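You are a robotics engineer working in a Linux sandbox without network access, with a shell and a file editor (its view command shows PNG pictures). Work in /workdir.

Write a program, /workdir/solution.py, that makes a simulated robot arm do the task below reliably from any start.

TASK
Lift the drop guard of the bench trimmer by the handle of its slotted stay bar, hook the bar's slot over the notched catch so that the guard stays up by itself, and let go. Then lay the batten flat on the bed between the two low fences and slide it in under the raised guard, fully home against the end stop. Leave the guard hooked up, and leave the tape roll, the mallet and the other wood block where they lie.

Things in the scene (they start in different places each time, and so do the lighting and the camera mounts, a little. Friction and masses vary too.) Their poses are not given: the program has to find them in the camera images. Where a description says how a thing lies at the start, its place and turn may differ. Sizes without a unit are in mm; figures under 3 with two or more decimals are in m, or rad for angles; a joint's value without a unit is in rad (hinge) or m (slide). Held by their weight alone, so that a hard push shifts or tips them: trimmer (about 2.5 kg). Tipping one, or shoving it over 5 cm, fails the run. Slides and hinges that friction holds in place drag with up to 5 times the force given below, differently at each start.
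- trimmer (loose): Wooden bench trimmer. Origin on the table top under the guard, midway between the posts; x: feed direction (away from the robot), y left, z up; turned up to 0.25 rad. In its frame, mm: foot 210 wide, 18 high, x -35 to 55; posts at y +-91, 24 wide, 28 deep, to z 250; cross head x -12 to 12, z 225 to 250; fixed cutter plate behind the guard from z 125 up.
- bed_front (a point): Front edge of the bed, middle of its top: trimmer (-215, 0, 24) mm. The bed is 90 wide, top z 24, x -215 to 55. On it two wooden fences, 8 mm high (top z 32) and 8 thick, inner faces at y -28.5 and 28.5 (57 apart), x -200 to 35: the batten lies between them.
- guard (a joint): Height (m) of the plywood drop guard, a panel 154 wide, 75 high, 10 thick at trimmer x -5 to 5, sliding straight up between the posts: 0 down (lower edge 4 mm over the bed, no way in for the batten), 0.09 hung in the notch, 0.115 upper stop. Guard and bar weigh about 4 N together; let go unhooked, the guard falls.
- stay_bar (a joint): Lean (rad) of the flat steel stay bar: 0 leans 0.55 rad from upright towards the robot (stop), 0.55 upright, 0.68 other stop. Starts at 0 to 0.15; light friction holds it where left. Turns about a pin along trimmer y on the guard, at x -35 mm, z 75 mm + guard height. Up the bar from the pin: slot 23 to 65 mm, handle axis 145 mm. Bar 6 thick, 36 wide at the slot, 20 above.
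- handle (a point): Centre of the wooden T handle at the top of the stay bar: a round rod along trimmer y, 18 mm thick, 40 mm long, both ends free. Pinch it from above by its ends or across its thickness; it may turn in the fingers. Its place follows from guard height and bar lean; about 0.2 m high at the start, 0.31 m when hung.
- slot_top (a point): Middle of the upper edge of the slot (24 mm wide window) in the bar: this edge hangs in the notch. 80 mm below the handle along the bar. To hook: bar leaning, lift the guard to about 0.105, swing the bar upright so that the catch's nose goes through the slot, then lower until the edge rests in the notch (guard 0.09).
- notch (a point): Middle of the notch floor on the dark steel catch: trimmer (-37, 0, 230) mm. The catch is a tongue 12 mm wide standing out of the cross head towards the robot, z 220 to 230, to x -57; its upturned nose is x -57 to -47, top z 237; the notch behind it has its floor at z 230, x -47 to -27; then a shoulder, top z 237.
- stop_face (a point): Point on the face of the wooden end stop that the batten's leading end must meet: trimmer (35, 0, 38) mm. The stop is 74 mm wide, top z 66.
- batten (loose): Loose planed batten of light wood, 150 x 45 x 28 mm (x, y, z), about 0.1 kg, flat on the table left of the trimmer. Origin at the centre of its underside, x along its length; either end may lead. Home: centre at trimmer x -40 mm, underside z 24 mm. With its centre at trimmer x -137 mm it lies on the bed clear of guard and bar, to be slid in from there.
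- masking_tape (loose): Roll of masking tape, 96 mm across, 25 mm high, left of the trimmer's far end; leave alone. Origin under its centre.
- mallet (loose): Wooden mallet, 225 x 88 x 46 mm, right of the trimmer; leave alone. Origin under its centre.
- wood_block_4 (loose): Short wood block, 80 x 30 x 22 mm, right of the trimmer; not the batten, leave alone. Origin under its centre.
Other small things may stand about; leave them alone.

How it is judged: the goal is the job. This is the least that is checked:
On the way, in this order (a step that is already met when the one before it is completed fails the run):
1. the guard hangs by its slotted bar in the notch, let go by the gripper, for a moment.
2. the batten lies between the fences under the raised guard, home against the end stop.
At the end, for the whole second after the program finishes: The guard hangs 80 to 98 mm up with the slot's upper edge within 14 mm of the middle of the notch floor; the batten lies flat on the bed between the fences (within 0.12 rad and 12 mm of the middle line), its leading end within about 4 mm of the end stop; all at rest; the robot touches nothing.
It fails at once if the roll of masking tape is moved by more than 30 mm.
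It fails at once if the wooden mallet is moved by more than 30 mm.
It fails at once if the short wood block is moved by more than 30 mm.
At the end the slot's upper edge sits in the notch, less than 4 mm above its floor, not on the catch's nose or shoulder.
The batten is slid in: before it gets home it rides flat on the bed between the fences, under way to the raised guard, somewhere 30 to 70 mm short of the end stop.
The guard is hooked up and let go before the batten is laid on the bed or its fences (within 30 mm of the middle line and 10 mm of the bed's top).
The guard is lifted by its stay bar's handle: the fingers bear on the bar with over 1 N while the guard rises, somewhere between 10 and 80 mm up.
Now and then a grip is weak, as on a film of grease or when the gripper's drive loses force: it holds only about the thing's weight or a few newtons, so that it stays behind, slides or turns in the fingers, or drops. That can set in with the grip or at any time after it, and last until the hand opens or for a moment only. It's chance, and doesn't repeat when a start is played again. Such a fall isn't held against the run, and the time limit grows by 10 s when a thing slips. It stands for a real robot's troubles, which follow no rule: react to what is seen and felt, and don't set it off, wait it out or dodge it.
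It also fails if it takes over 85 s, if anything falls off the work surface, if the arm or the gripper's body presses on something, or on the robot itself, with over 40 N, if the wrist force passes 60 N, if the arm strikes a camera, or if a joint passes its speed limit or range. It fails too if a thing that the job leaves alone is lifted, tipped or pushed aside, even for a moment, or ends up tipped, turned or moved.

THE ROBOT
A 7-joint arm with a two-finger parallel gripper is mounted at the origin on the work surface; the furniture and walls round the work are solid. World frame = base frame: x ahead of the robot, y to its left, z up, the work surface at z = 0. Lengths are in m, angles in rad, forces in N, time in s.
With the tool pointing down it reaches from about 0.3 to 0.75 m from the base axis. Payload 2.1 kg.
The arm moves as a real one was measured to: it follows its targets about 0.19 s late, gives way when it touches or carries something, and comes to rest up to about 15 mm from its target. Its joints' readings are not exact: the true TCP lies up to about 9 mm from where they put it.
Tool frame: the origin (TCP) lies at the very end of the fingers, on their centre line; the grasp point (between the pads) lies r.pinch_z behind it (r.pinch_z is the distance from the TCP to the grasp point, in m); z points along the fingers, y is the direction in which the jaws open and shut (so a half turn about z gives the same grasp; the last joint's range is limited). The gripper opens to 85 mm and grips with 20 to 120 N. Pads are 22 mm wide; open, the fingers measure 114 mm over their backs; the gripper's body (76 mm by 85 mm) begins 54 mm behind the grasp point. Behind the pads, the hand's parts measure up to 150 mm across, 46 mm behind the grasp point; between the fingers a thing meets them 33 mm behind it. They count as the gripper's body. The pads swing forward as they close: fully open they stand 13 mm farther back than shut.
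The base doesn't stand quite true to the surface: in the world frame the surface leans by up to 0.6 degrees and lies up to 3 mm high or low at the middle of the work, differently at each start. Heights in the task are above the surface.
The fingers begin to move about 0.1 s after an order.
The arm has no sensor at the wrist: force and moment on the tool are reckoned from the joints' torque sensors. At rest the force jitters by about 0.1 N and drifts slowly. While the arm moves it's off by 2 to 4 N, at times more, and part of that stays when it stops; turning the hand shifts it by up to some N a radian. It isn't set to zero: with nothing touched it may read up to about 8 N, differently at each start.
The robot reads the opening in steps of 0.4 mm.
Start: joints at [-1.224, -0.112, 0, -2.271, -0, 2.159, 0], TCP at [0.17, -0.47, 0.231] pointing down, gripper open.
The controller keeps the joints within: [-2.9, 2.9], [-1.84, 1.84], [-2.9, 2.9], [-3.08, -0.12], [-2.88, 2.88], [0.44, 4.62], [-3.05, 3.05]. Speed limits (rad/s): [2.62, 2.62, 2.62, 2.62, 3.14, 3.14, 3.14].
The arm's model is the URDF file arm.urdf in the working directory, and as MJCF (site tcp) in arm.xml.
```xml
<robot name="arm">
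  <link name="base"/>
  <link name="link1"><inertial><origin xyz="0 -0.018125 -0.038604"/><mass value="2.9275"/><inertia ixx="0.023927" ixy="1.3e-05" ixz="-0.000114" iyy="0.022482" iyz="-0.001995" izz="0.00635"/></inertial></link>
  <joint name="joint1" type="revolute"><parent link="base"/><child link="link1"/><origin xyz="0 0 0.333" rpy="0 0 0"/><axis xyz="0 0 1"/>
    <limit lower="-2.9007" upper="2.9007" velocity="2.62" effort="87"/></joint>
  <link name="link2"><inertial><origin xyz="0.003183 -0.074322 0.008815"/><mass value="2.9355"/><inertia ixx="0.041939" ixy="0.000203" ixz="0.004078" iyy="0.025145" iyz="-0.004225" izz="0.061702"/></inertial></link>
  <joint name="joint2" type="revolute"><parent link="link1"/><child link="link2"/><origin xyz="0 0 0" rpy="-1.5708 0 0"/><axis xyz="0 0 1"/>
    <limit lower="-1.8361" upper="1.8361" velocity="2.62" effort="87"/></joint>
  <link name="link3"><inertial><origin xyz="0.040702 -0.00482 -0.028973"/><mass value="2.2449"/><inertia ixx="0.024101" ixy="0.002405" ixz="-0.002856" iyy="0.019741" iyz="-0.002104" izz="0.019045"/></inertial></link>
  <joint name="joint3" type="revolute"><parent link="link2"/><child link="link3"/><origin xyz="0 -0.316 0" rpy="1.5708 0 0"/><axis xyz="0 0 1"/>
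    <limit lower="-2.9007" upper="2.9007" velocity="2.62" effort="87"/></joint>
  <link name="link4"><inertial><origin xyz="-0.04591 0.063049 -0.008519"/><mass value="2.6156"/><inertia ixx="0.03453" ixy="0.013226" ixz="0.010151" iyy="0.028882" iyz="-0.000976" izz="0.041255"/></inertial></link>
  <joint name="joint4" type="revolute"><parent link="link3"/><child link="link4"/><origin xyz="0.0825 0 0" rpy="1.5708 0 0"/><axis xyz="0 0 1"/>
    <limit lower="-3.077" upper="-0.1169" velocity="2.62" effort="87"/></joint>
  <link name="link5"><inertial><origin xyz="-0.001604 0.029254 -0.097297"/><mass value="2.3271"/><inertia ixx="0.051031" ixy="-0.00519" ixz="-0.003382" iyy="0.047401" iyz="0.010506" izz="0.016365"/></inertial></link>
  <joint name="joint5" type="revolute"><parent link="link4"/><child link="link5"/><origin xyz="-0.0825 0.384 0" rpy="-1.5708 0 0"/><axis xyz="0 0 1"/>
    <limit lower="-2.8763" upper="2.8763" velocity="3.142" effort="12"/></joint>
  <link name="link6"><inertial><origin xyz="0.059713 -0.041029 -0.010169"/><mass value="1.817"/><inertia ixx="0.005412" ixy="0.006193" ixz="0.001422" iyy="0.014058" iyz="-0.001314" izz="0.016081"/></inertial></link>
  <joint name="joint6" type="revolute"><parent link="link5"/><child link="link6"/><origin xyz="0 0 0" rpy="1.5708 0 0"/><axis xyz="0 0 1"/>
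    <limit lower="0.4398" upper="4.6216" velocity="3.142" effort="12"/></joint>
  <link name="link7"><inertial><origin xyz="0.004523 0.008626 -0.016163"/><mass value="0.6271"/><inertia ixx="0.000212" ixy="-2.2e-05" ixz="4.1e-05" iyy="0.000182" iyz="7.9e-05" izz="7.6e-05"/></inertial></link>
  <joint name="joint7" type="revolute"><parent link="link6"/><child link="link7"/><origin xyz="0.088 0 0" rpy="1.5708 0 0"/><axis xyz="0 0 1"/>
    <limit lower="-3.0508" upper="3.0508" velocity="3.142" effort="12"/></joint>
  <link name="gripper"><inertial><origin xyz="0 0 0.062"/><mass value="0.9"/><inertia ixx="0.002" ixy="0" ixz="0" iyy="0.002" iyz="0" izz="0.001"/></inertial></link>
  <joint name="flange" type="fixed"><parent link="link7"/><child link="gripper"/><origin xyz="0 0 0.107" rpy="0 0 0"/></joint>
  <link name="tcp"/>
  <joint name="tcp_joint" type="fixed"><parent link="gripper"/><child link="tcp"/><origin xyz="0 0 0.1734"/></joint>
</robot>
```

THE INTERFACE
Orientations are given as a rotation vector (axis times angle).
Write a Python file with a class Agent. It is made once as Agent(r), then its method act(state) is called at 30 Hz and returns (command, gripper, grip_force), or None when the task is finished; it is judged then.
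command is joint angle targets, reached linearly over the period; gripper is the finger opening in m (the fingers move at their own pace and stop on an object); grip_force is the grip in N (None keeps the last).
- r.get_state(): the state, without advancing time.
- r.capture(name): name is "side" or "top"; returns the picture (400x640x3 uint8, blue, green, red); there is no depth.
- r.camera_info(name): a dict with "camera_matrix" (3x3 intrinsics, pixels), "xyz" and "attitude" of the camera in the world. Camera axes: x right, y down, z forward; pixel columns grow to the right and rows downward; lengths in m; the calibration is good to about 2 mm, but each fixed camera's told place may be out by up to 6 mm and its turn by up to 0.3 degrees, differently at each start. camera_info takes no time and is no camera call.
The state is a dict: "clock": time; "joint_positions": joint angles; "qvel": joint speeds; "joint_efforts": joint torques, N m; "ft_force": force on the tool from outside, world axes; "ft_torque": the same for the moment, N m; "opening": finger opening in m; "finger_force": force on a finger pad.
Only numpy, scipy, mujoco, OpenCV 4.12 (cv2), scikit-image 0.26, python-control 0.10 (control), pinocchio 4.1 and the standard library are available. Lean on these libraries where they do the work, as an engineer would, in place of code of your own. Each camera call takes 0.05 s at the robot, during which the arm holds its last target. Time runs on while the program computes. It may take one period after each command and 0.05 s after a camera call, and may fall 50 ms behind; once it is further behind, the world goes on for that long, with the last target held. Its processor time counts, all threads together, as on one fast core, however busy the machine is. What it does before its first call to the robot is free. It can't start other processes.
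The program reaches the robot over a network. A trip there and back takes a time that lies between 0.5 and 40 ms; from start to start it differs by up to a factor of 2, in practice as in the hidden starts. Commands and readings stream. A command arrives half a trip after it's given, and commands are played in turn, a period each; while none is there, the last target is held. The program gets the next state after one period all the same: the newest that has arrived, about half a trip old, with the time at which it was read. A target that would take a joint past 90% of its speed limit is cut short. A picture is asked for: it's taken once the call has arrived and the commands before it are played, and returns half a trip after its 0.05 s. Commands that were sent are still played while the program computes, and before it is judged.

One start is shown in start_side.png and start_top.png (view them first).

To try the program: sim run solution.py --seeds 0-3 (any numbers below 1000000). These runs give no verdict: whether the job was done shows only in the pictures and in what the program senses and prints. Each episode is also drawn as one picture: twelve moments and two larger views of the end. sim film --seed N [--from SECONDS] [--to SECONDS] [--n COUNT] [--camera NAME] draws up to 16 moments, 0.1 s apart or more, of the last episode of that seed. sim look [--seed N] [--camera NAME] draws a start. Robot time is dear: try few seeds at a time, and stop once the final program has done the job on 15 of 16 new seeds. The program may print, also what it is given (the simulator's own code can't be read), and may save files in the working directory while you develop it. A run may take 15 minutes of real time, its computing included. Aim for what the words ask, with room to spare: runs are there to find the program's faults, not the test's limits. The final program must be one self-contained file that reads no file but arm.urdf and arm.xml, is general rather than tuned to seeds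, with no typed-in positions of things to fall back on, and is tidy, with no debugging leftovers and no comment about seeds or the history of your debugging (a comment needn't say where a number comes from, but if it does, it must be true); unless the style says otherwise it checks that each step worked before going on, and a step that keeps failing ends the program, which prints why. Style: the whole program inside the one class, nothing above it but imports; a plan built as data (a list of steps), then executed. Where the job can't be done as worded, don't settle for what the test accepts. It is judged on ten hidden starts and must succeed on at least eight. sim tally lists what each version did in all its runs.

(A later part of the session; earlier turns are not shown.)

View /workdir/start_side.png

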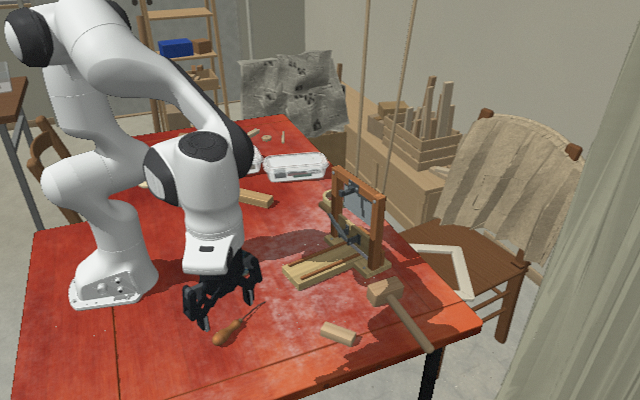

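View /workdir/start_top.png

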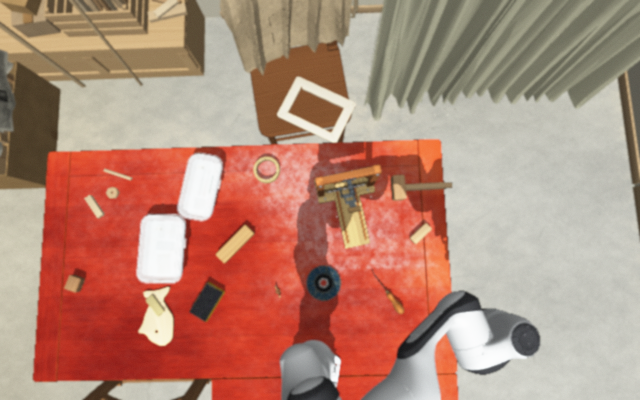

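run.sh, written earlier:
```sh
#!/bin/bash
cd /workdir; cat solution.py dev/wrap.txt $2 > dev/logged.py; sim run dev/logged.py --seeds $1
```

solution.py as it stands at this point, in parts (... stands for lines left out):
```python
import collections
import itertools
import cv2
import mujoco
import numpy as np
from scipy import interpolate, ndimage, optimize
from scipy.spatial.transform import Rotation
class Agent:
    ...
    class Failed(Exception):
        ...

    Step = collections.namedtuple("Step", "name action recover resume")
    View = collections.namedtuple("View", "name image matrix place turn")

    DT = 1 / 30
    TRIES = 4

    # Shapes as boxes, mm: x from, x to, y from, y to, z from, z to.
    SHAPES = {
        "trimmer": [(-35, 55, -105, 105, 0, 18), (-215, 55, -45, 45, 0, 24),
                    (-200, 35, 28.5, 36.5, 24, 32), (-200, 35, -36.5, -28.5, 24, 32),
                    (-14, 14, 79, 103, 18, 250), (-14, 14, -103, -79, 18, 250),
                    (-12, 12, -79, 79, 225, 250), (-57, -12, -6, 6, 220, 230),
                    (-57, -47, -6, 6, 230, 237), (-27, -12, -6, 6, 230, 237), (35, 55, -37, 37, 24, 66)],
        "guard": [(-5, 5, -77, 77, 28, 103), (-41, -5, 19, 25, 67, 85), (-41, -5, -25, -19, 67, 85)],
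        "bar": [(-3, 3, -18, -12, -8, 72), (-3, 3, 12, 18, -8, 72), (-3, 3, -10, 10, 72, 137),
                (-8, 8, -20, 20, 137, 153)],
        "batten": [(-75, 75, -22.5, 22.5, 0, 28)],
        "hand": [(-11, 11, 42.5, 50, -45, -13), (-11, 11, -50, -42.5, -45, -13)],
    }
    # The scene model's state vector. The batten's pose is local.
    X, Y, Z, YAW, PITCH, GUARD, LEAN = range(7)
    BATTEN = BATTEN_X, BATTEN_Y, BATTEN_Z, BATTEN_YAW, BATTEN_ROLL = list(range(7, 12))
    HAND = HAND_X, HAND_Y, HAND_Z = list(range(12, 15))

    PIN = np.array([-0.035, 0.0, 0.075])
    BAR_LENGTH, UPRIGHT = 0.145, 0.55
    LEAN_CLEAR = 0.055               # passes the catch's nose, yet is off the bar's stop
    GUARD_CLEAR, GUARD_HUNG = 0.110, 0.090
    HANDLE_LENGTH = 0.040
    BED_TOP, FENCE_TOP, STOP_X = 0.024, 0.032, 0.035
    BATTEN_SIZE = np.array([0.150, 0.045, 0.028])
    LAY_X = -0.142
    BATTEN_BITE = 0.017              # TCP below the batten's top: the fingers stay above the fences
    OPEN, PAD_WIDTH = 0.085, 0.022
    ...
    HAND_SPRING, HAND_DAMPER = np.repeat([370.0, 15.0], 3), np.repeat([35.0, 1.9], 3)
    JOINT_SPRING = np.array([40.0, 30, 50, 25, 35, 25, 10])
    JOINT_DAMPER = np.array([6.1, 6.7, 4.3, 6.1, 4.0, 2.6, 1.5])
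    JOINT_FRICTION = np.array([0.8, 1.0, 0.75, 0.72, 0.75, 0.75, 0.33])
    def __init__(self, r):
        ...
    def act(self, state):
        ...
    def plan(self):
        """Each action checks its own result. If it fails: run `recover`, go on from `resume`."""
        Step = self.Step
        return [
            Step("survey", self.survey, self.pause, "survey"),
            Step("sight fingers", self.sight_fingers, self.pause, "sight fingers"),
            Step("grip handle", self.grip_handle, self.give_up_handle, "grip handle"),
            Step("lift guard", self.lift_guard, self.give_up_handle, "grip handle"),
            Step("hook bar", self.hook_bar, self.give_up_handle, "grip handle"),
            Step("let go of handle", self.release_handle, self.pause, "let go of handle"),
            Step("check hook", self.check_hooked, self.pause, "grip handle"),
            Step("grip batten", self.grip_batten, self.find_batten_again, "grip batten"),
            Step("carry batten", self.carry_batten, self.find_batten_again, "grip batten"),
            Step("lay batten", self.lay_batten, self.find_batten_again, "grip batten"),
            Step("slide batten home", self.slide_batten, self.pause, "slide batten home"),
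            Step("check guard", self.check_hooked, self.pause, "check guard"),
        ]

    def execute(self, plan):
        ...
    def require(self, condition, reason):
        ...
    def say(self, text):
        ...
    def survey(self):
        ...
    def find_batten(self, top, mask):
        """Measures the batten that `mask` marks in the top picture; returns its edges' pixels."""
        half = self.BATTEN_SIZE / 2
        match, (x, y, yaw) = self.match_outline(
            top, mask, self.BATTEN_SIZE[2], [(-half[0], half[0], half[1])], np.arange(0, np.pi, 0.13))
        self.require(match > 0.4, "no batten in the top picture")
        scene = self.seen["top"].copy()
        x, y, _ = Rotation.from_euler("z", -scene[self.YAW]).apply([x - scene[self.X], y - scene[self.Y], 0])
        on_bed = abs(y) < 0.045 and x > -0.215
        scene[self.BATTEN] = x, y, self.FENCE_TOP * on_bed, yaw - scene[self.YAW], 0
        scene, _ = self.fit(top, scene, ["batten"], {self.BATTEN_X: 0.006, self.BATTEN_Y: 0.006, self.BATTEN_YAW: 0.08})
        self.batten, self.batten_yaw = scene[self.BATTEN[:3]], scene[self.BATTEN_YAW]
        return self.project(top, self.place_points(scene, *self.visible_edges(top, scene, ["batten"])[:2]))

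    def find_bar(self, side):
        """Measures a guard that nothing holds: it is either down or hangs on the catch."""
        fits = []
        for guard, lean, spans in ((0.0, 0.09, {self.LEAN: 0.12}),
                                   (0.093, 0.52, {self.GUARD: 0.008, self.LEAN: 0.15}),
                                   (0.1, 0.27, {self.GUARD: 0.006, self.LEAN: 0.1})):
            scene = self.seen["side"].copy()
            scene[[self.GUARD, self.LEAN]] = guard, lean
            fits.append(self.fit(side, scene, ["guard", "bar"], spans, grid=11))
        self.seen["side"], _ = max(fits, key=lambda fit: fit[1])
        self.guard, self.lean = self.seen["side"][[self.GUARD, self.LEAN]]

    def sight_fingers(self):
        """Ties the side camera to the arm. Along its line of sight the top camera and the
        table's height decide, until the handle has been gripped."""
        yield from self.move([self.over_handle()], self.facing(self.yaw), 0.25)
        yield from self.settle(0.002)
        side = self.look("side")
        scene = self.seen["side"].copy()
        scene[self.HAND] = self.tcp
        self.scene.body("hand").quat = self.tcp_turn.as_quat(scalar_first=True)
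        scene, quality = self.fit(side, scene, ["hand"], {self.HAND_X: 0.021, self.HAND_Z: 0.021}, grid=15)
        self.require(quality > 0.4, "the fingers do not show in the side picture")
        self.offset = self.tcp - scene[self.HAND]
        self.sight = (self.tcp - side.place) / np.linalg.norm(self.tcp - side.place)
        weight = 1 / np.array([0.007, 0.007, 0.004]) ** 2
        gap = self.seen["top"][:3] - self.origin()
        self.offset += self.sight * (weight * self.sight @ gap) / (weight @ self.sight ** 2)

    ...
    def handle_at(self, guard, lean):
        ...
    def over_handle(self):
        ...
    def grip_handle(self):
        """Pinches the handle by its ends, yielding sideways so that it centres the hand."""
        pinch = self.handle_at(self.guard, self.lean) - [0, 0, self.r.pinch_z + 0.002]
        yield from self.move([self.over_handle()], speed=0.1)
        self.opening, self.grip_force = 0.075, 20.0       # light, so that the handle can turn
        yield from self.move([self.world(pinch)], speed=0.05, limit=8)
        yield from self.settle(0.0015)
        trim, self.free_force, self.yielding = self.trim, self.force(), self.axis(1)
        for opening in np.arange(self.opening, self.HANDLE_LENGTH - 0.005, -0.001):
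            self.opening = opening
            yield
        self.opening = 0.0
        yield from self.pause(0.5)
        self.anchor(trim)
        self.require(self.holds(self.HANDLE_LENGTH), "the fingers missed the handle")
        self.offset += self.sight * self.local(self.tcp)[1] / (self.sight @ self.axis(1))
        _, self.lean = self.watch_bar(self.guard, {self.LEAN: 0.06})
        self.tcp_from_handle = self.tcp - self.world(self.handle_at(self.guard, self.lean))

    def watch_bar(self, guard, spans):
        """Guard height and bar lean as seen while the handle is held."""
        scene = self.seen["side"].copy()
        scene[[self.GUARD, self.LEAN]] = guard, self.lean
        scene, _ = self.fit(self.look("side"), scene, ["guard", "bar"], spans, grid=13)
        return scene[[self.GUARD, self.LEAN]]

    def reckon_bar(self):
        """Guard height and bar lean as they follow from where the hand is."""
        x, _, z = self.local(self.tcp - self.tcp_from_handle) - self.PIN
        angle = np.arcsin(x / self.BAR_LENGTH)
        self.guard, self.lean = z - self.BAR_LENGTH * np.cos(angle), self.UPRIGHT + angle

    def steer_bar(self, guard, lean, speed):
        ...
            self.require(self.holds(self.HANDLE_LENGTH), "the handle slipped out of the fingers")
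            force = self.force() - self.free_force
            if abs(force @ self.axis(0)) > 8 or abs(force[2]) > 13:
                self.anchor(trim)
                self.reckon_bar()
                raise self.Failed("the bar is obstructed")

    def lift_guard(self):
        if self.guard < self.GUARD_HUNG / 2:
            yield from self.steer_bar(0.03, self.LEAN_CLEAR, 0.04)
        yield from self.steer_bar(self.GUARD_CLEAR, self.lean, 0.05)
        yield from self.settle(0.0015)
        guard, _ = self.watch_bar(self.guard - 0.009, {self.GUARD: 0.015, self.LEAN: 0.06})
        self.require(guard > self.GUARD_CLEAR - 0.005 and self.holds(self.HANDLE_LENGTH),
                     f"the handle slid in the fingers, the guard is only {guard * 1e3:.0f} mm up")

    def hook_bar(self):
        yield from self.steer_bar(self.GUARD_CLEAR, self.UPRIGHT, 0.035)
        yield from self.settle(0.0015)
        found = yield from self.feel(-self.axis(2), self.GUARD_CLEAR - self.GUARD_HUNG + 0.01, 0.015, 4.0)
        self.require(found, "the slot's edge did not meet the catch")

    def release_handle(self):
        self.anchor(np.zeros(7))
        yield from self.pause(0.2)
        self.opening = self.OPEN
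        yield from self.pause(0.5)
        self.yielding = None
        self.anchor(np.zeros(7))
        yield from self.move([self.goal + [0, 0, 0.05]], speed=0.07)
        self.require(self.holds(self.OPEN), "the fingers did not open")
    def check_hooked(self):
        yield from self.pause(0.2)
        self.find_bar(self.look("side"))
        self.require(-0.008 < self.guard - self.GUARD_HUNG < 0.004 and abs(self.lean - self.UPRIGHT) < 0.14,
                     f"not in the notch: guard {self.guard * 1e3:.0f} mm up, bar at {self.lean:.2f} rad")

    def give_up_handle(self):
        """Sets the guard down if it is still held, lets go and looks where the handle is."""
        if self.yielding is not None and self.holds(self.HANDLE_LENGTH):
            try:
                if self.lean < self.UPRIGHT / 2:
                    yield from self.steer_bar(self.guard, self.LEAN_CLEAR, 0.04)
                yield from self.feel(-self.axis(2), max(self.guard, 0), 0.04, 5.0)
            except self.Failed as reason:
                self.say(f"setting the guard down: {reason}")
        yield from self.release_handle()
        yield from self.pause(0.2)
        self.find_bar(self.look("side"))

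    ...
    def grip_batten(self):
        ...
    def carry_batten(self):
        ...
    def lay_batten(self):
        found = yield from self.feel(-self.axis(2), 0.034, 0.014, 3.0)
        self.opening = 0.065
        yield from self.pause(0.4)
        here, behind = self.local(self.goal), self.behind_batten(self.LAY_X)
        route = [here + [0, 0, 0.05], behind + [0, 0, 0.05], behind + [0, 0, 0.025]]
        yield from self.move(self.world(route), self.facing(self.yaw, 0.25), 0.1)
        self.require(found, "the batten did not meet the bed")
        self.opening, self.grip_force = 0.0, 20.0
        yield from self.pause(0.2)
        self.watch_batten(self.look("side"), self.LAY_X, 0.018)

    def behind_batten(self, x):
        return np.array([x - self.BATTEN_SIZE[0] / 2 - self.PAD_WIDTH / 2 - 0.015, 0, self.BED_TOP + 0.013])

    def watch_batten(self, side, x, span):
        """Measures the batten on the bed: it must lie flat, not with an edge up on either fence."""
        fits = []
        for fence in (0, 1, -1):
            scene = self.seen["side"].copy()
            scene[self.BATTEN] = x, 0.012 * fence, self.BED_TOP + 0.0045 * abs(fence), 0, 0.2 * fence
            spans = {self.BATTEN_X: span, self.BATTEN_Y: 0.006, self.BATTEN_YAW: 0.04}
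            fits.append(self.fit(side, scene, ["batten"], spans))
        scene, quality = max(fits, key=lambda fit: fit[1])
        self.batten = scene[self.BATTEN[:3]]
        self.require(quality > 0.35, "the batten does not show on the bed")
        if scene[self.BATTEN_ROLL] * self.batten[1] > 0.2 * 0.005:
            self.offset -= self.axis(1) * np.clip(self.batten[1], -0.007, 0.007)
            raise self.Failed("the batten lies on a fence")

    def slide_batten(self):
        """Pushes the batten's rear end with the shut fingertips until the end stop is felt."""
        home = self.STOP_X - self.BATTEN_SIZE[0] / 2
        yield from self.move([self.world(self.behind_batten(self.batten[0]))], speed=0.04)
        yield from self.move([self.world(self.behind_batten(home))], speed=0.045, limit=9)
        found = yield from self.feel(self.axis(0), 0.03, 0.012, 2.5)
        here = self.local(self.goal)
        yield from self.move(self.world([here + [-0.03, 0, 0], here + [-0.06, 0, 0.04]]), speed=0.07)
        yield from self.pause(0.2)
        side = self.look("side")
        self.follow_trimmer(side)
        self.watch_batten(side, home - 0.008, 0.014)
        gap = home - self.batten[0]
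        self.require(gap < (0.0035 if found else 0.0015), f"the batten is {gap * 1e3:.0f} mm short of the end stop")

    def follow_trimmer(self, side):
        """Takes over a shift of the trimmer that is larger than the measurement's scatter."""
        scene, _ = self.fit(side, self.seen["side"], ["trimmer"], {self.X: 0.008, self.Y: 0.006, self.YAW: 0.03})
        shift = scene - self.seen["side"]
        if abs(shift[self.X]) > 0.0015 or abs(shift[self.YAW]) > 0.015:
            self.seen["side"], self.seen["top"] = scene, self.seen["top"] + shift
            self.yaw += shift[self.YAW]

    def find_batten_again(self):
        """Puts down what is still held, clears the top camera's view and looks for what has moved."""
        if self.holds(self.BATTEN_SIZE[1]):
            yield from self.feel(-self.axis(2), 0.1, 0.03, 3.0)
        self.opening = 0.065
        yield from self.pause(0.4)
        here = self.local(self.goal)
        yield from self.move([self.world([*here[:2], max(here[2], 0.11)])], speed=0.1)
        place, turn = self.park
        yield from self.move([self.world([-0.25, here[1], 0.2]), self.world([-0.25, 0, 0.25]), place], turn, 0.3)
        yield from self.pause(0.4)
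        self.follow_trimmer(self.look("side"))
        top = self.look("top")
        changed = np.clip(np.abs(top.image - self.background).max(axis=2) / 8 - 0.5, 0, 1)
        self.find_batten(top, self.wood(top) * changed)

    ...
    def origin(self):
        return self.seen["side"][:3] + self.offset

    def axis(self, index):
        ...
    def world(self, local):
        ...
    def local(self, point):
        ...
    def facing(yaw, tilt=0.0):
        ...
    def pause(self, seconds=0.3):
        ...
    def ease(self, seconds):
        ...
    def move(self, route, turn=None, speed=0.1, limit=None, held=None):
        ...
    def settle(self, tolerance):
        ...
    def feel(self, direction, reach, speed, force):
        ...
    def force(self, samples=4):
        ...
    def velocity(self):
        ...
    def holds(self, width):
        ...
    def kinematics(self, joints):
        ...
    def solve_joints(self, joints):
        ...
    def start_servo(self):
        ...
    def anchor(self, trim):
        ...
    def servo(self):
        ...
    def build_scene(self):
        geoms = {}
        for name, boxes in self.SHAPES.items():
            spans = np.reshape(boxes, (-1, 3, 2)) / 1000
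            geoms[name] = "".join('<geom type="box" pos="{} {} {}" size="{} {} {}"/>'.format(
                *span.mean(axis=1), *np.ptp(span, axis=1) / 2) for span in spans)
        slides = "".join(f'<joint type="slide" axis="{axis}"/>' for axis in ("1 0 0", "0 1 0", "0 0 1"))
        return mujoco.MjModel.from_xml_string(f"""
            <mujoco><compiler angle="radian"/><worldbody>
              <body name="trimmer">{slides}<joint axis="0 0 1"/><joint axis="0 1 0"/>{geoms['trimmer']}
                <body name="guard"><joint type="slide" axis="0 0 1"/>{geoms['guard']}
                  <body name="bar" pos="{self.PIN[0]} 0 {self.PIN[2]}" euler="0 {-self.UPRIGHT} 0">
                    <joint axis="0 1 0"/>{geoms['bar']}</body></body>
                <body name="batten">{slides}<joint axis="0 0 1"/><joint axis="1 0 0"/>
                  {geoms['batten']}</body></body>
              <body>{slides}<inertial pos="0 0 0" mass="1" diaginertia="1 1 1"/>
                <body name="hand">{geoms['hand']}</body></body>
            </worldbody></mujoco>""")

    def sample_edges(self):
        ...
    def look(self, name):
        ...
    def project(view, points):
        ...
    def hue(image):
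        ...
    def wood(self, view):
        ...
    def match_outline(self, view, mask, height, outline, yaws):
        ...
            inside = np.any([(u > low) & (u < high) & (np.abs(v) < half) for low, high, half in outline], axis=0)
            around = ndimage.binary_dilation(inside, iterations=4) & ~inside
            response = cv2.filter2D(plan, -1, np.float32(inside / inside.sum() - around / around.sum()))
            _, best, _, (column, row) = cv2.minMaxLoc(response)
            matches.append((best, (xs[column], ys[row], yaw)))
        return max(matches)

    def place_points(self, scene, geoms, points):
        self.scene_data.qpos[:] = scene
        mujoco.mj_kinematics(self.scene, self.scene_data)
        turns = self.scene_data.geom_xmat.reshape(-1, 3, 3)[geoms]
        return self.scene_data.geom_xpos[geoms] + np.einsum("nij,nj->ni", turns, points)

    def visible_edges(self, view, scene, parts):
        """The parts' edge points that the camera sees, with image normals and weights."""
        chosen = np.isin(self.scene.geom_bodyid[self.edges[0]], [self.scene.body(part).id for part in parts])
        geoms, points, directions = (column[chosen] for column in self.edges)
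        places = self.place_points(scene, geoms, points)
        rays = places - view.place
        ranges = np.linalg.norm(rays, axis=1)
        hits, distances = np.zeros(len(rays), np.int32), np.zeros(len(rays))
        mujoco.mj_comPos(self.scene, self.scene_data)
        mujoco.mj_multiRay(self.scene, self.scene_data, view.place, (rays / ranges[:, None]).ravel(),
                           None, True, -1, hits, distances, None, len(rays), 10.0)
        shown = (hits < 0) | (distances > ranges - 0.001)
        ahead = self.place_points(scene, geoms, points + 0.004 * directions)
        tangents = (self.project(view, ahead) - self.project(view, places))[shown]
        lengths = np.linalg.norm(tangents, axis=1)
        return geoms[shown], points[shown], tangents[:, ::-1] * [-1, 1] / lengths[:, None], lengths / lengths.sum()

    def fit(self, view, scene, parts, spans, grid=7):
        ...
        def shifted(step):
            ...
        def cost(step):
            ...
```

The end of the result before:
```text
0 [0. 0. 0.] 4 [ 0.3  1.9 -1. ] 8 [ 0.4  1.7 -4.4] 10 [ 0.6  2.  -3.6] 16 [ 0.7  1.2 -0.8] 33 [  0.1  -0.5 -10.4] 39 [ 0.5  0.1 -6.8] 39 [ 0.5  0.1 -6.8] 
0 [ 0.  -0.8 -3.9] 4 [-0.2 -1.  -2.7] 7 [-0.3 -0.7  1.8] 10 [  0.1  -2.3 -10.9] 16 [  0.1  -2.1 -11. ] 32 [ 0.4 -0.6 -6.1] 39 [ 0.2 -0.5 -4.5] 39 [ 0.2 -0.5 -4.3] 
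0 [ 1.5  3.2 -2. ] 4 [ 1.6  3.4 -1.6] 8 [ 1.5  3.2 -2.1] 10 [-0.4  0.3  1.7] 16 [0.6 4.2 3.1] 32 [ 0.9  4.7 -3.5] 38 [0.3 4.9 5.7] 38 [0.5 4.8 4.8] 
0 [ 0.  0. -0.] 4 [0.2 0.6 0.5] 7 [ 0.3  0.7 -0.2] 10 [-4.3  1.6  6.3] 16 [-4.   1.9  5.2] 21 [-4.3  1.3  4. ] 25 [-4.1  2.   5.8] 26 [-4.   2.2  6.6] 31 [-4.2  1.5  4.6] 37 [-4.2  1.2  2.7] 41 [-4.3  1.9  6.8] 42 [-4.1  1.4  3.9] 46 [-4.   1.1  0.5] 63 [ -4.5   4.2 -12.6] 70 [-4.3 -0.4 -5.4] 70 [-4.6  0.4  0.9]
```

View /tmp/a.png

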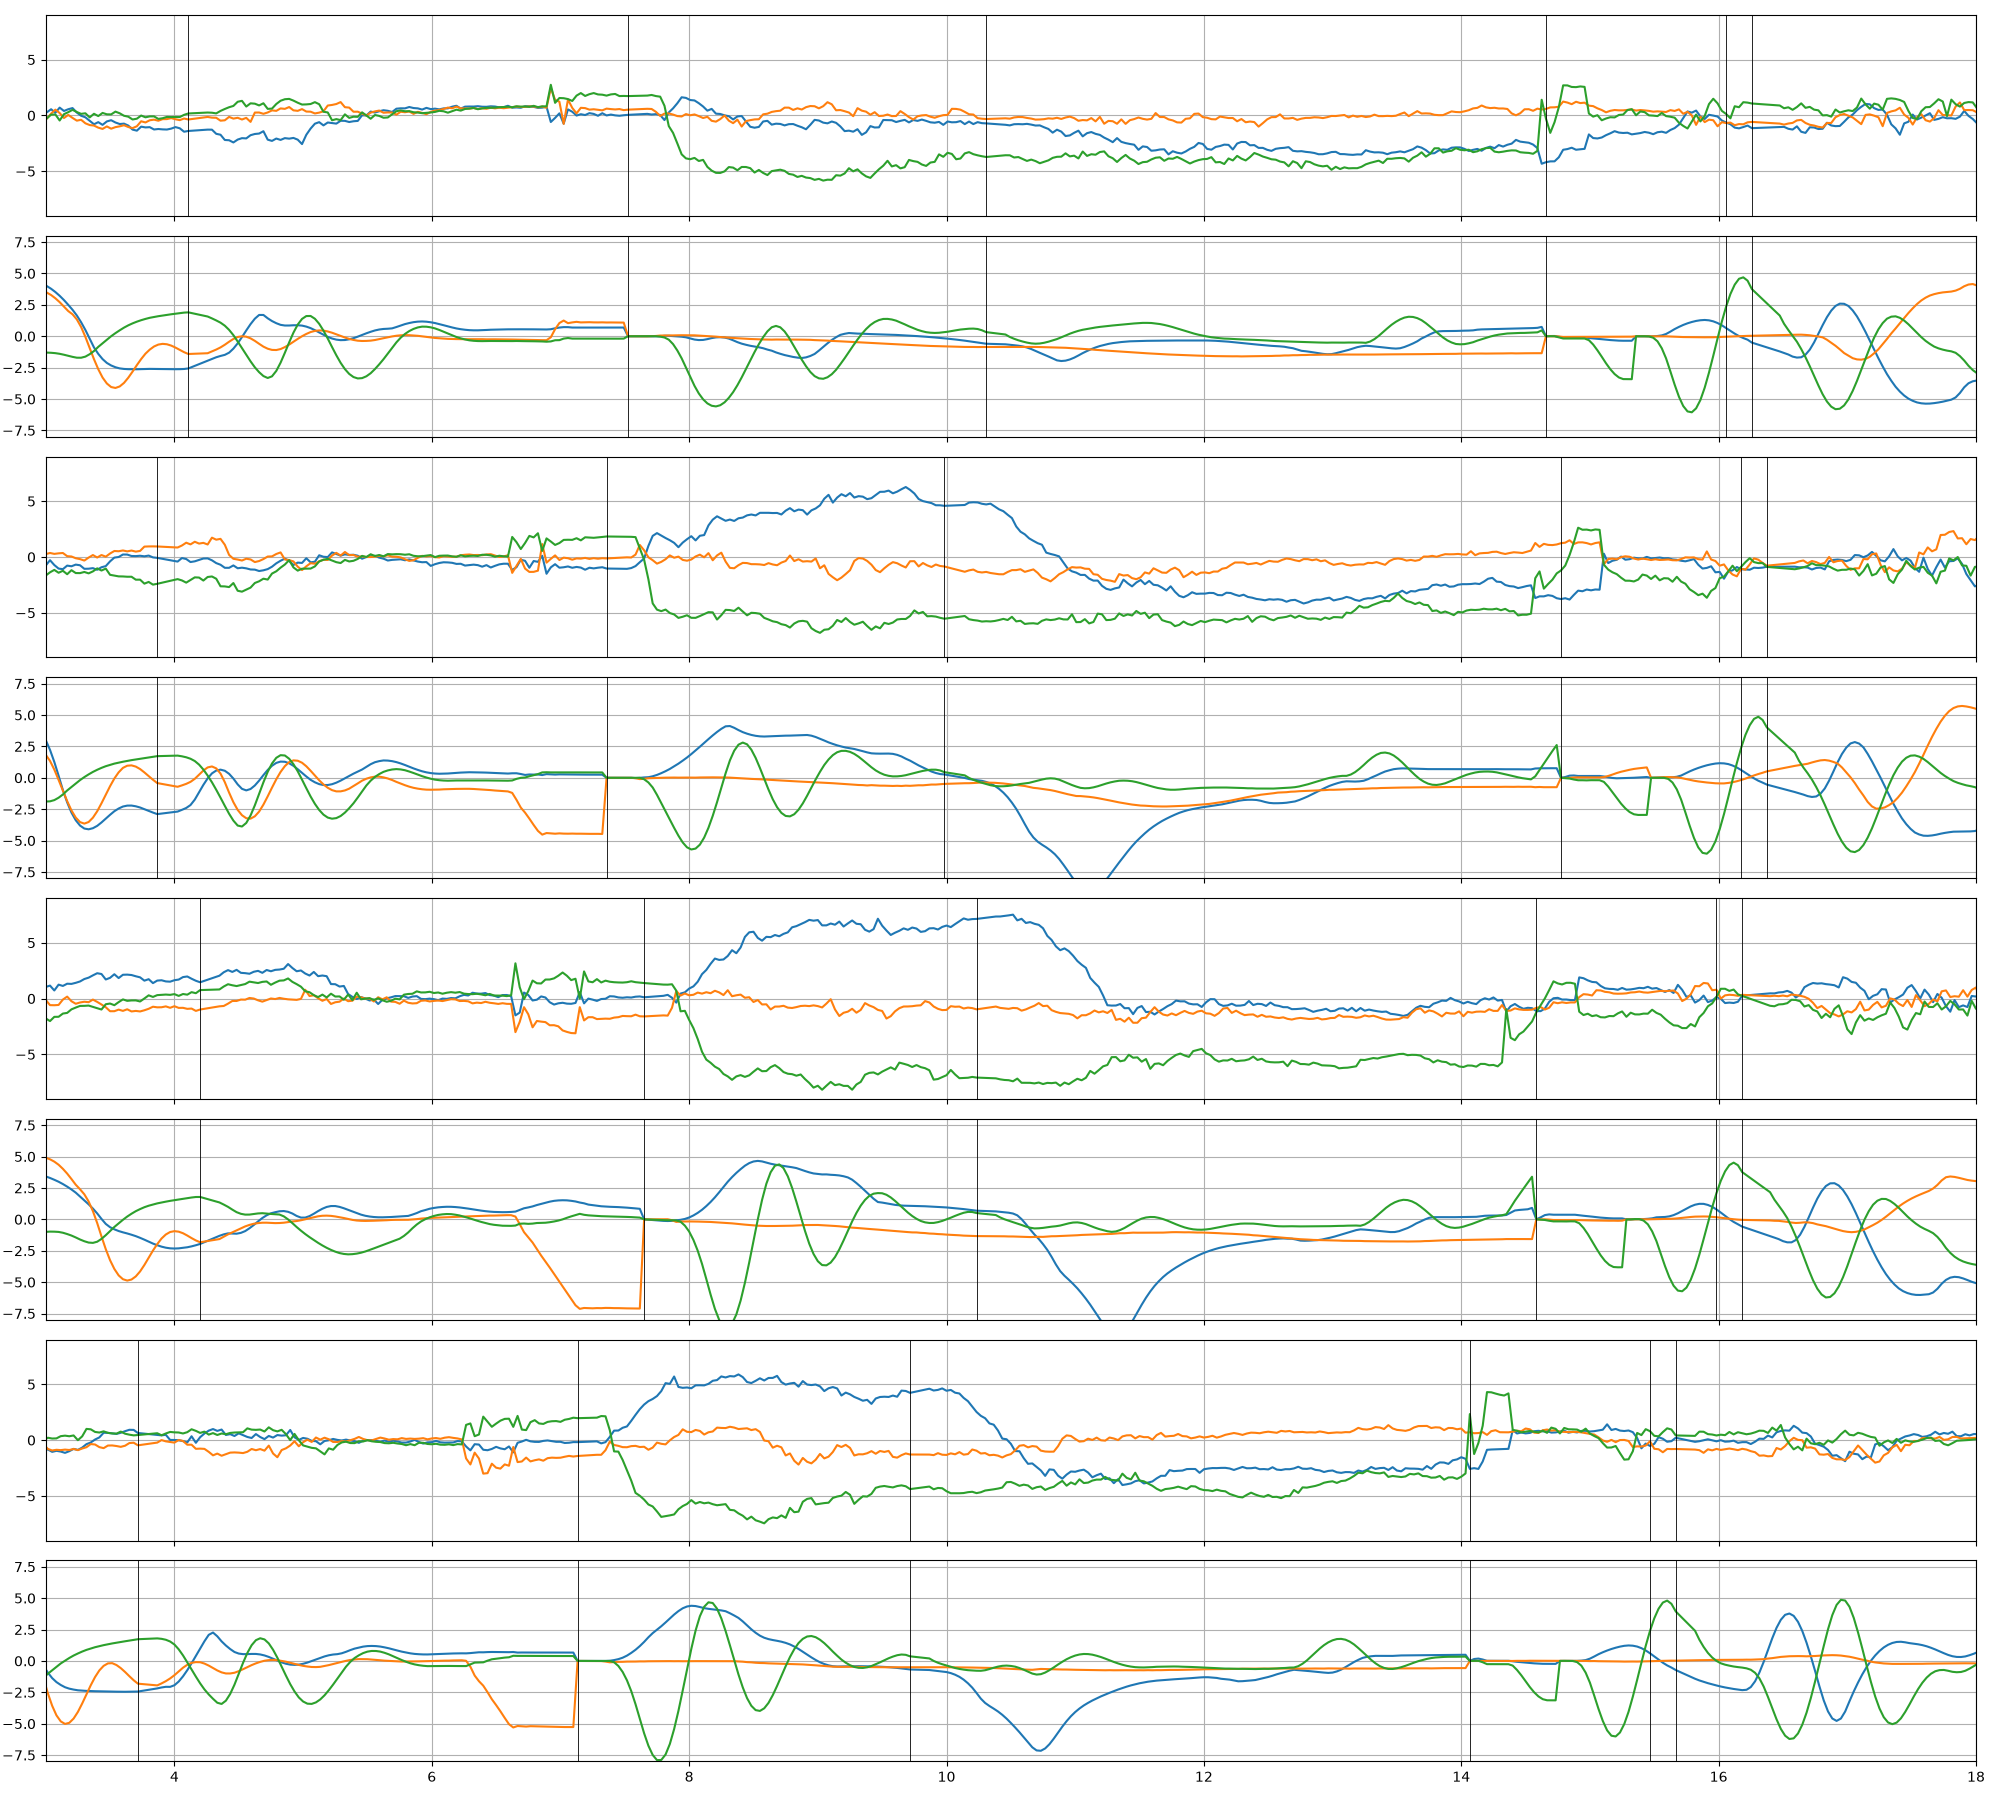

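```bash
cd /workdir; cp solution.py dev/v2.py; python - <<'E'
s=open('solution.py').read()
def rep(a,b,n=1):
    global s
    assert s.count(a)>=1,a
    s=s.replace(a,b)
def between(a,b,new):
    global s
    i=s.index(a); j=s.index(b,i); s=s[:i]+new+s[j:]
between("    # Shapes as boxes","    PIN =",'''    # Shapes as boxes, mm: x from, x to, y from, y to, z from, z to. Fittings whose sizes the task
    # does not give were measured in pictures. The hand is the two pads, fully open.
    WOOD = {
        "trimmer": [(-35, 55, -105, 105, 0, 18), (-215, 55, -45, 45, 0, 24),
                    (-200, 35, 28.5, 36.5, 24, 32), (-200, 35, -36.5, -28.5, 24, 32),
                    (-14, 14, 79, 103, 18, 250), (-14, 14, -103, -79, 18, 250),
                    (-12, 12, -79, 79, 225, 250), (35, 55, -37, 37, 24, 66)],
        "guard": [(-5, 5, -77, 77, 28, 103)],
        "bar": [(-8, 8, -20, 20, 137, 153)],
        "batten": [(-75, 75, -22.5, 22.5, 0, 28)],
    }
    STEEL = {
        "trimmer": [(-57, -12, -6, 6, 220, 230), (-57, -47, -6, 6, 230, 237), (-27, -12, -6, 6, 230, 237),
                    (-14, -12, -21, 21, 222, 249), (10, 11, -71, 71, 131, 225)],
        "guard": [(-39, -8, 16, 27, 69, 86), (-39, -8, -27, -16, 69, 86),
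                  (-8, -5, 19, 35, 61, 94), (-8, -5, -35, -19, 61, 94), (-6, -5, -75, 75, 31, 46)],
        "bar": [(-3, 3, -18, 18, -8, 23), (-3, 3, -18, -12, 23, 65), (-3, 3, 12, 18, 23, 65),
                (-3, 3, -18, 18, 65, 72), (-3, 3, -10, 10, 72, 137)],
        "hand": [(-11, 11, 42.5, 50, -45, -13), (-11, 11, -50, -42.5, -45, -13)],
    }
    # The scene model's state vector. SHIFT is the trimmer's creep along its own x; the batten is local.
    X, Y, Z, YAW, SHIFT, PITCH, GUARD, LEAN = range(8)
    BATTEN = BATTEN_X, BATTEN_Y, BATTEN_Z, BATTEN_YAW, BATTEN_ROLL = list(range(8, 13))
    HAND = HAND_X, HAND_Y, HAND_Z = list(range(13, 16))

''')
rep('''    LEAN_CLEAR = 0.055               # passes the catch's nose, yet is off the bar's stop
''','''    LEAN_BACK, LEAN_CLEAR = 0.025, 0.075      # just off the bar's stop; still in front of the catch
''')
rep("GUARD_CLEAR, GUARD_HUNG = 0.110, 0.090","GUARD_CLEAR, GUARD_HUNG = 0.111, 0.090")
rep('''Step("hook bar", self.hook_bar, self.give_up_handle, "grip handle")''','''Step("hook bar", self.hook_bar, self.give_up_handle, "check hook")''')
between("        geoms = {}\n","        slides =",'''        geoms = collections.defaultdict(str)
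        for is_steel, shapes in enumerate((self.WOOD, self.STEEL)):
            for name, boxes in shapes.items():
                for box in np.reshape(boxes, (-1, 3, 2)) / 1000:
                    geoms[name] += '<geom type="box" group="{}" pos="{} {} {}" size="{} {} {}"/>'.format(
                        is_steel, *box.mean(axis=1), *np.ptp(box, axis=1) / 2)
''')
rep('''{slides}<joint axis="0 0 1"/><joint axis="0 1 0"/>{geoms['trimmer']}''','''{slides}<joint axis="0 0 1"/>
                <joint type="slide" axis="1 0 0"/><joint axis="0 1 0"/>{geoms['trimmer']}''')
between("    def find_bar(self, side):","    def sight_fingers",'''    def find_bar(self, side):
        """Measures a guard that nothing holds: it is either down or hangs on the catch."""
        down = [(0.0, lean) for lean in np.arange(0, 0.25, 0.03)]
        hung = list(itertools.product(np.arange(0.09, 0.106, 0.005), np.arange(0.14, 0.69, 0.04)))
        guard, self.lean = self.fit_bar(side, down + hung)
        self.guard = guard if guard > self.GUARD_HUNG / 2 else 0.0

    def watch_trimmer(self):
        """A picture from the side, after taking over any creep of the trimmer that it shows."""
        side = self.look("side")
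        self.seen["side"], _ = self.fit(side, self.seen["side"], ["trimmer"], {self.SHIFT: 0.012}, grid=13)
        return side

''')
between("        _, self.lean = self.watch_bar(","    def reckon_bar",'''        leans = self.lean + np.arange(-0.06, 0.07, 0.03)
        _, self.lean = self.fit_bar(self.watch_trimmer(), [(self.guard, lean) for lean in leans])
        self.tcp_from_handle = self.tcp - self.world(self.handle_at(self.guard, self.lean))

''')
between("    def lift_guard(self):","    def hook_bar",'''    def lift_guard(self):
        """Leans the bar back first and eases it forward while lifting: the handle's friction in the
        fingers then offsets the slanted bar's pull, which could otherwise drag the trimmer."""
        if self.guard == 0:
            if self.lean > self.LEAN_BACK + 0.01:
                yield from self.steer_bar(0.0, self.LEAN_BACK, 0.015)
            yield from self.steer_bar(self.GUARD_CLEAR, self.LEAN_CLEAR, 0.045)
        else:
            yield from self.steer_bar(self.GUARD_CLEAR, self.lean, 0.02)
        yield from self.settle(0.0015)
        self.seen["side"][[self.GUARD, self.LEAN]] = self.guard, self.lean
        side = self.watch_trimmer()
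        self.reckon_bar()
        guard, lean = self.fit_bar(side, list(itertools.product(
            np.arange(0.078, 0.116, 0.004), self.lean + np.arange(-0.06, 0.13, 0.03))))
        self.require(guard > self.GUARD_CLEAR - 0.005 and abs(lean - self.lean) < 0.06,
                     f"the handle slid in the fingers: guard {guard * 1e3:.0f} mm up, bar at {lean:.2f} rad")

''')
rep('''        self.find_bar(self.look("side"))''','''        self.find_bar(self.watch_trimmer())''')
rep('''        self.watch_batten(self.look("side"), self.LAY_X, 0.018)''','''        self.watch_batten(self.LAY_X, 0.018)''')
rep('''    def watch_batten(self, side, x, span):
        """Measures the batten on the bed: it must lie flat, not with an edge up on either fence."""
        fits = []
''','''    def watch_batten(self, x, span):
        """Measures the batten on the bed: it must lie flat, not with an edge up on either fence."""
        self.seen["side"][self.BATTEN] = x, 0, self.BED_TOP, 0, 0
        side, fits = self.watch_trimmer(), []
''')
rep('''        side = self.look("side")
        self.follow_trimmer(side)
        self.watch_batten(side, home''','''        self.watch_batten(home''')
between("    def follow_trimmer","    def find_batten_again","")
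rep('''        self.follow_trimmer(self.look("side"))
        top = self.look("top")
''','''        top = self.look("top")
        self.seen["top"][self.SHIFT] = self.seen["side"][self.SHIFT]
''')
rep('''        on_bed = abs(y)''','''        x -= scene[self.SHIFT]
        on_bed = abs(y)''')
rep('''return self.seen["side"][:3] + self.offset''','''return self.seen["side"][:3] + self.seen["side"][self.SHIFT] * self.axis(0) + self.offset''')
between("    def place_points","    def visible_edges",'''    def pose_scene(self, scene):
        self.scene_data.qpos[:] = scene
        mujoco.mj_kinematics(self.scene, self.scene_data)
        mujoco.mj_comPos(self.scene, self.scene_data)

    def place_points(self, scene, geoms, points):
        self.pose_scene(scene)
        turns = self.scene_data.geom_xmat.reshape(-1, 3, 3)[geoms]
        return self.scene_data.geom_xpos[geoms] + np.einsum("nij,nj->ni", turns, points)

    def cast(self, view, scene, rays):
        """The geom that each ray from the camera meets (-1 for none), and at what multiple of the ray."""
        self.pose_scene(scene)
        hits, reaches = np.zeros(len(rays), np.int32), np.zeros(len(rays))
        mujoco.mj_multiRay(self.scene, self.scene_data, view.place, rays.ravel(),
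                           None, True, -1, hits, reaches, None, len(rays), 10.0)
        return hits, reaches

''')
between("        rays = places - view.place","        ahead =",'''        hits, reaches = self.cast(view, scene, places - view.place)
        shown = (hits < 0) | (reaches > 0.9993)
''')
s+='''
    def fit_bar(self, side, guesses):
        """Guard height and bar lean that best put the model's steel on the picture's dull grey pixels."""
        scene = self.seen["side"].copy()
        top = max(guard for guard, _ in guesses) + 0.225
        bottom = min(guard for guard, _ in guesses) + 0.025
        swept = self.world(list(itertools.product((-0.12, 0.01), (-0.05, 0.05), (bottom, top))))
        half_width = self.state["opening"] / 2 + 0.012
        hand = self.tcp + self.tcp_turn.apply(list(itertools.product((-0.02, 0.02), (-half_width, half_width), (-0.1, 0))))
        region = np.zeros(side.image.shape[:2], np.uint8)
        for corners, value in ((swept, 1), (hand, 0)):
            cv2.fillConvexPoly(region, cv2.convexHull(np.int32(self.project(side, corners - self.offset))), value)
        rows, columns = np.nonzero(region)
        blue, green, red = side.image[rows, columns].T
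        grey = np.clip((0.27 - (red - blue) / (red + blue + 20)) / 0.24, 0, 1) * np.clip((190 - green) / 50, 0, 1)
        rays = np.c_[columns, rows, np.ones(len(rows))] @ np.linalg.inv(side.matrix).T @ side.turn.T
        is_steel = np.r_[self.scene.geom_group, 0]

        def cost(guess):
            scene[[self.GUARD, self.LEAN]] = guess
            return np.sum((is_steel[self.cast(side, scene, rays)[0]] - grey) ** 2)

        best = min(guesses, key=cost)
        for scale in (1, 1, 0.5, 0.25):
            steps = scale * np.array(list(itertools.product((0, -0.002, 0.002), (0, -0.015, 0.015))))
            best = min(best + steps, key=cost)
        self.seen["side"][[self.GUARD, self.LEAN]] = best
        return best
'''
open('solution.py','w').write(s)
w=open('dev/wrap.txt').read()
w=w.replace("    def say(s, t):","""    def fit_bar(s, view, g):
        t=time.process_time(); o=super().fit_bar(view,g)
        vi=max(i for i,v in enumerate(s.views) if v[1][0]==view.name)
        s.fits.append(dict(t=s.state['clock'],view=vi,parts=['guard','bar'],out=s.seen['side'].copy(),q=1,quat=s.scene.body('hand').quat.copy()))
        print('      bar %.1f %.3f (reckoned %.1f %.3f) shift %.1f (%.2fs)'%(o[0]*1e3,o[1],getattr(s,'guard',0)*1e3,getattr(s,'lean',0),s.seen['side'][4]*1e3,time.process_time()-t)); return o
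    def say(s, t):""")
w=w.replace("        print('      fit',","        if parts!=['trimmer']: print('      fit',")
w=w.replace("if hasattr(s,'yaw'): t+=","if not t.endswith('done'): t='!!! '+t\n        if t.endswith(': done'): return\n        if hasattr(s,'yaw'): t+=")
open('dev/wrap.txt','w').write(w)
E
mkdir -p dev/old; mv dev/data/r_* dev/old/; dev/run.sh 4-7 | cut -c1-170
```

```text
seed 4: ran (43.18 s, 1.41 s of it while the program computed)
  peaks (forces smoothed over 0.04 s; joint_speed as a share of its limit): {'wrist_N': 7.12, 'joint_speed': 0.35}
  printed:
          bar 0.0 0.105 (reckoned 0.0 0.000) shift 0.0 (0.28s)
          fit top ['batten'] [-282.   448.8 2289.8] -> [-284.5  450.8 2237.8] q 0.92 (0.06s)
          fit side ['hand'] [550.1 237.6] -> [546.2 236.7] q 0.57 (0.05s)
          bar 0.0 0.120 (reckoned 0.0 0.105) shift 0.0 (0.08s)
          bar 112.0 0.051 (reckoned 111.9 0.062) shift 0.0 (0.14s)
          feel True [-33.9  -0.6 287.4]
          bar 91.0 0.536 (reckoned 111.0 0.550) shift 0.0 (0.24s)
          feel True [-283.3  451.9   28.9]
          feel True [-141.7   -0.2   42.7]
          fit side ['batten'] [-142.    0.    0.] -> [-144.7   -1.9    3.4] q 0.77 (0.06s)
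          fit side ['batten'] [-142.   12.    0.] -> [-145.3    1.3   43.5] q 0.51 (0.06s)
          fit side ['batten'] [-142.  -12.    0.] -> [-146.9  -20.9   -1. ] q 0.51 (0.06s)
          feel True [-122.2    0.1   37.3]
          fit side ['batten'] [-48.   0.   0.] -> [-41.7  -1.2 -30.9] q 0.62 (0.04s)
          fit side ['batten'] [-48.  12.   0.] -> [-42.1   3.7  49.7] q 0.47 (0.04s)
          fit side ['batten'] [-48. -12.   0.] -> [-42.8  -8.3 -27.6] q 0.44 (0.04s)
          bar 91.0 0.533 (reckoned 91.0 0.536) shift 0.1 (0.26s)
    [ 41.5 s] job done   | tcp [-181.1    0.    75.9] org [ 652.5 -162.8    4.5] g 91.0 lean 0.533 op 0.0
seed 5: ran (43.39 s, 1.23 s of it while the program computed)
  peaks (forces smoothed over 0.04 s; joint_speed as a share of its limit): {'wrist_N': 7.41, 'joint_speed': 0.36}
  printed:
          bar 0.0 0.086 (reckoned 0.0 0.000) shift 0.0 (0.19s)
          fit top ['batten'] [-364.1  346.1 2194.9] -> [-363.3  348.5 2225.2] q 0.94 (0.06s)
          fit side ['hand'] [578.2 236.5] -> [571.6 244.2] q 0.73 (0.03s)
          bar 0.0 0.086 (reckoned 0.0 0.086) shift 0.0 (0.08s)
          bar 110.0 0.083 (reckoned 110.7 0.079) shift -2.6 (0.17s)
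          feel True [-32.2  -1.5 289.1]
          bar 90.0 0.562 (reckoned 111.0 0.550) shift -2.8 (0.24s)
          feel True [-361.6  349.8   31.9]
          feel True [-141.2    0.3   30.8]
          fit side ['batten'] [-142.    0.    0.] -> [-144.7   -3.3   12.5] q 0.80 (0.06s)
          fit side ['batten'] [-142.   12.    0.] -> [-145.9   -3.3    7. ] q 0.62 (0.07s)
          fit side ['batten'] [-142.  -12.    0.] -> [-146.2  -13.9   -8. ] q 0.60 (0.06s)
          feel True [-124.     0.2   37.2]
          fit side ['batten'] [-48.   0.   0.] -> [-41.2  -1.5 -15.2] q 0.73 (0.04s)
          fit side ['batten'] [-48.  12.   0.] -> [-42.5   1.9  62.5] q 0.61 (0.04s)
          fit side ['batten'] [-48. -12.   0.] -> [-43.6 -13.3  -4.4] q 0.55 (0.04s)
          bar 90.0 0.563 (reckoned 90.0 0.562) shift -2.7 (0.26s)
    [ 41.7 s] job done   | tcp [-183.1    1.4   75.8] org [678.8 -66.4   0.4] g 90.0 lean 0.563 op 0.0
seed 6: ran (42.89 s, 1.18 s of it while the program computed)
  peaks (forces smoothed over 0.04 s; joint_speed as a share of its limit): {'wrist_N': 7.35, 'joint_speed': 0.29}
  printed:
          bar 0.0 0.101 (reckoned 0.0 0.000) shift 0.0 (0.22s)
          fit top ['batten'] [-273.4  398.5  969.1] -> [-274.5  399.  1006.1] q 0.91 (0.06s)
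          fit side ['hand'] [554.8 237.5] -> [555.2 244.5] q 0.71 (0.03s)
          bar 0.0 0.105 (reckoned 0.0 0.101) shift 0.0 (0.05s)
          bar 112.0 0.067 (reckoned 112.3 0.059) shift 0.0 (0.23s)
          feel True [-32.3  -1.3 287.7]
          bar 89.5 0.551 (reckoned 111.0 0.550) shift 0.1 (0.19s)
          feel True [-272.9  400.1   31. ]
          feel True [-142.     0.5   37.2]
          fit side ['batten'] [-142.    0.    0.] -> [-147.8   -2.   -16.1] q 0.66 (0.06s)
          fit side ['batten'] [-142.   12.    0.] -> [-149.     3.6   -5.3] q 0.47 (0.06s)
          fit side ['batten'] [-142.  -12.    0.] -> [-149.8   -7.4   -1.8] q 0.48 (0.06s)
          feel True [-124.2    0.1   37.3]
          fit side ['batten'] [-48.   0.   0.] -> [-40.8   0.2   2.8] q 0.49 (0.06s)
          fit side ['batten'] [-48.  12.   0.] -> [-42.2   4.4  51.5] q 0.44 (0.06s)
          fit side ['batten'] [-48. -12.   0.] -> [-42.3  -6.3   3.1] q 0.38 (0.07s)
          bar 89.5 0.548 (reckoned 89.5 0.551) shift 0.2 (0.22s)
    [ 41.3 s] job done   | tcp [-183.6   -0.1   76. ] org [653.9 -83.8   3.3] g 89.5 lean 0.548 op 0.0
seed 7: ran (41.08 s, 1.03 s of it while the program computed)
  peaks (forces smoothed over 0.04 s; joint_speed as a share of its limit): {'wrist_N': 6.82, 'joint_speed': 0.49}
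  printed:
          bar 0.5 0.045 (reckoned 0.0 0.000) shift 0.0 (0.20s)
          fit top ['batten'] [-271.4  257.6 1957. ] -> [-272.6  258.2 2007.5] q 0.90 (0.06s)
          fit side ['hand'] [577.  233.8] -> [568.6 240.1] q 0.58 (0.04s)
          bar 0.5 0.045 (reckoned 0.0 0.045) shift 0.0 (0.04s)
          bar 111.5 0.058 (reckoned 112.2 0.062) shift 0.2 (0.16s)
          feel True [-30.9  -2.2 288.4]
          bar 90.5 0.559 (reckoned 111.0 0.550) shift 0.1 (0.15s)
          feel True [-272.2  258.3   31.7]
          feel True [-142.2    0.    38.3]
          fit side ['batten'] [-142.    0.    0.] -> [-146.2   -3.1   -4. ] q 0.81 (0.05s)
          fit side ['batten'] [-142.   12.    0.] -> [-147.8    4.9    8.4] q 0.52 (0.06s)
          fit side ['batten'] [-142.  -12.    0.] -> [-148.2  -15.2  -23.3] q 0.59 (0.06s)
          feel True [-122.6   -0.1   37.3]
          fit side ['batten'] [-48.   0.   0.] -> [-40.   -3.7 -48.7] q 0.70 (0.04s)
          fit side ['batten'] [-48.  12.   0.] -> [-41.6  -1.2  35.5] q 0.56 (0.05s)
          fit side ['batten'] [-48. -12.   0.] -> [-44.1 -23.8 -33.8] q 0.59 (0.05s)
          bar 90.0 0.559 (reckoned 90.5 0.559) shift 0.0 (0.16s)
    [ 39.5 s] job done   | tcp [-181.6   -0.1   75.8] org [680.3 -37.8   2.2] g 90.0 lean 0.559 op 0.0
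seed 4 drawn, picture: /workdir/pics/film_31_4.png
seed 5 drawn, picture: /workdir/pics/film_31_5.png
seed 6 drawn, picture: /workdir/pics/film_31_6.png
seed 7 drawn, picture: /workdir/pics/film_31_7.png
4 run
```

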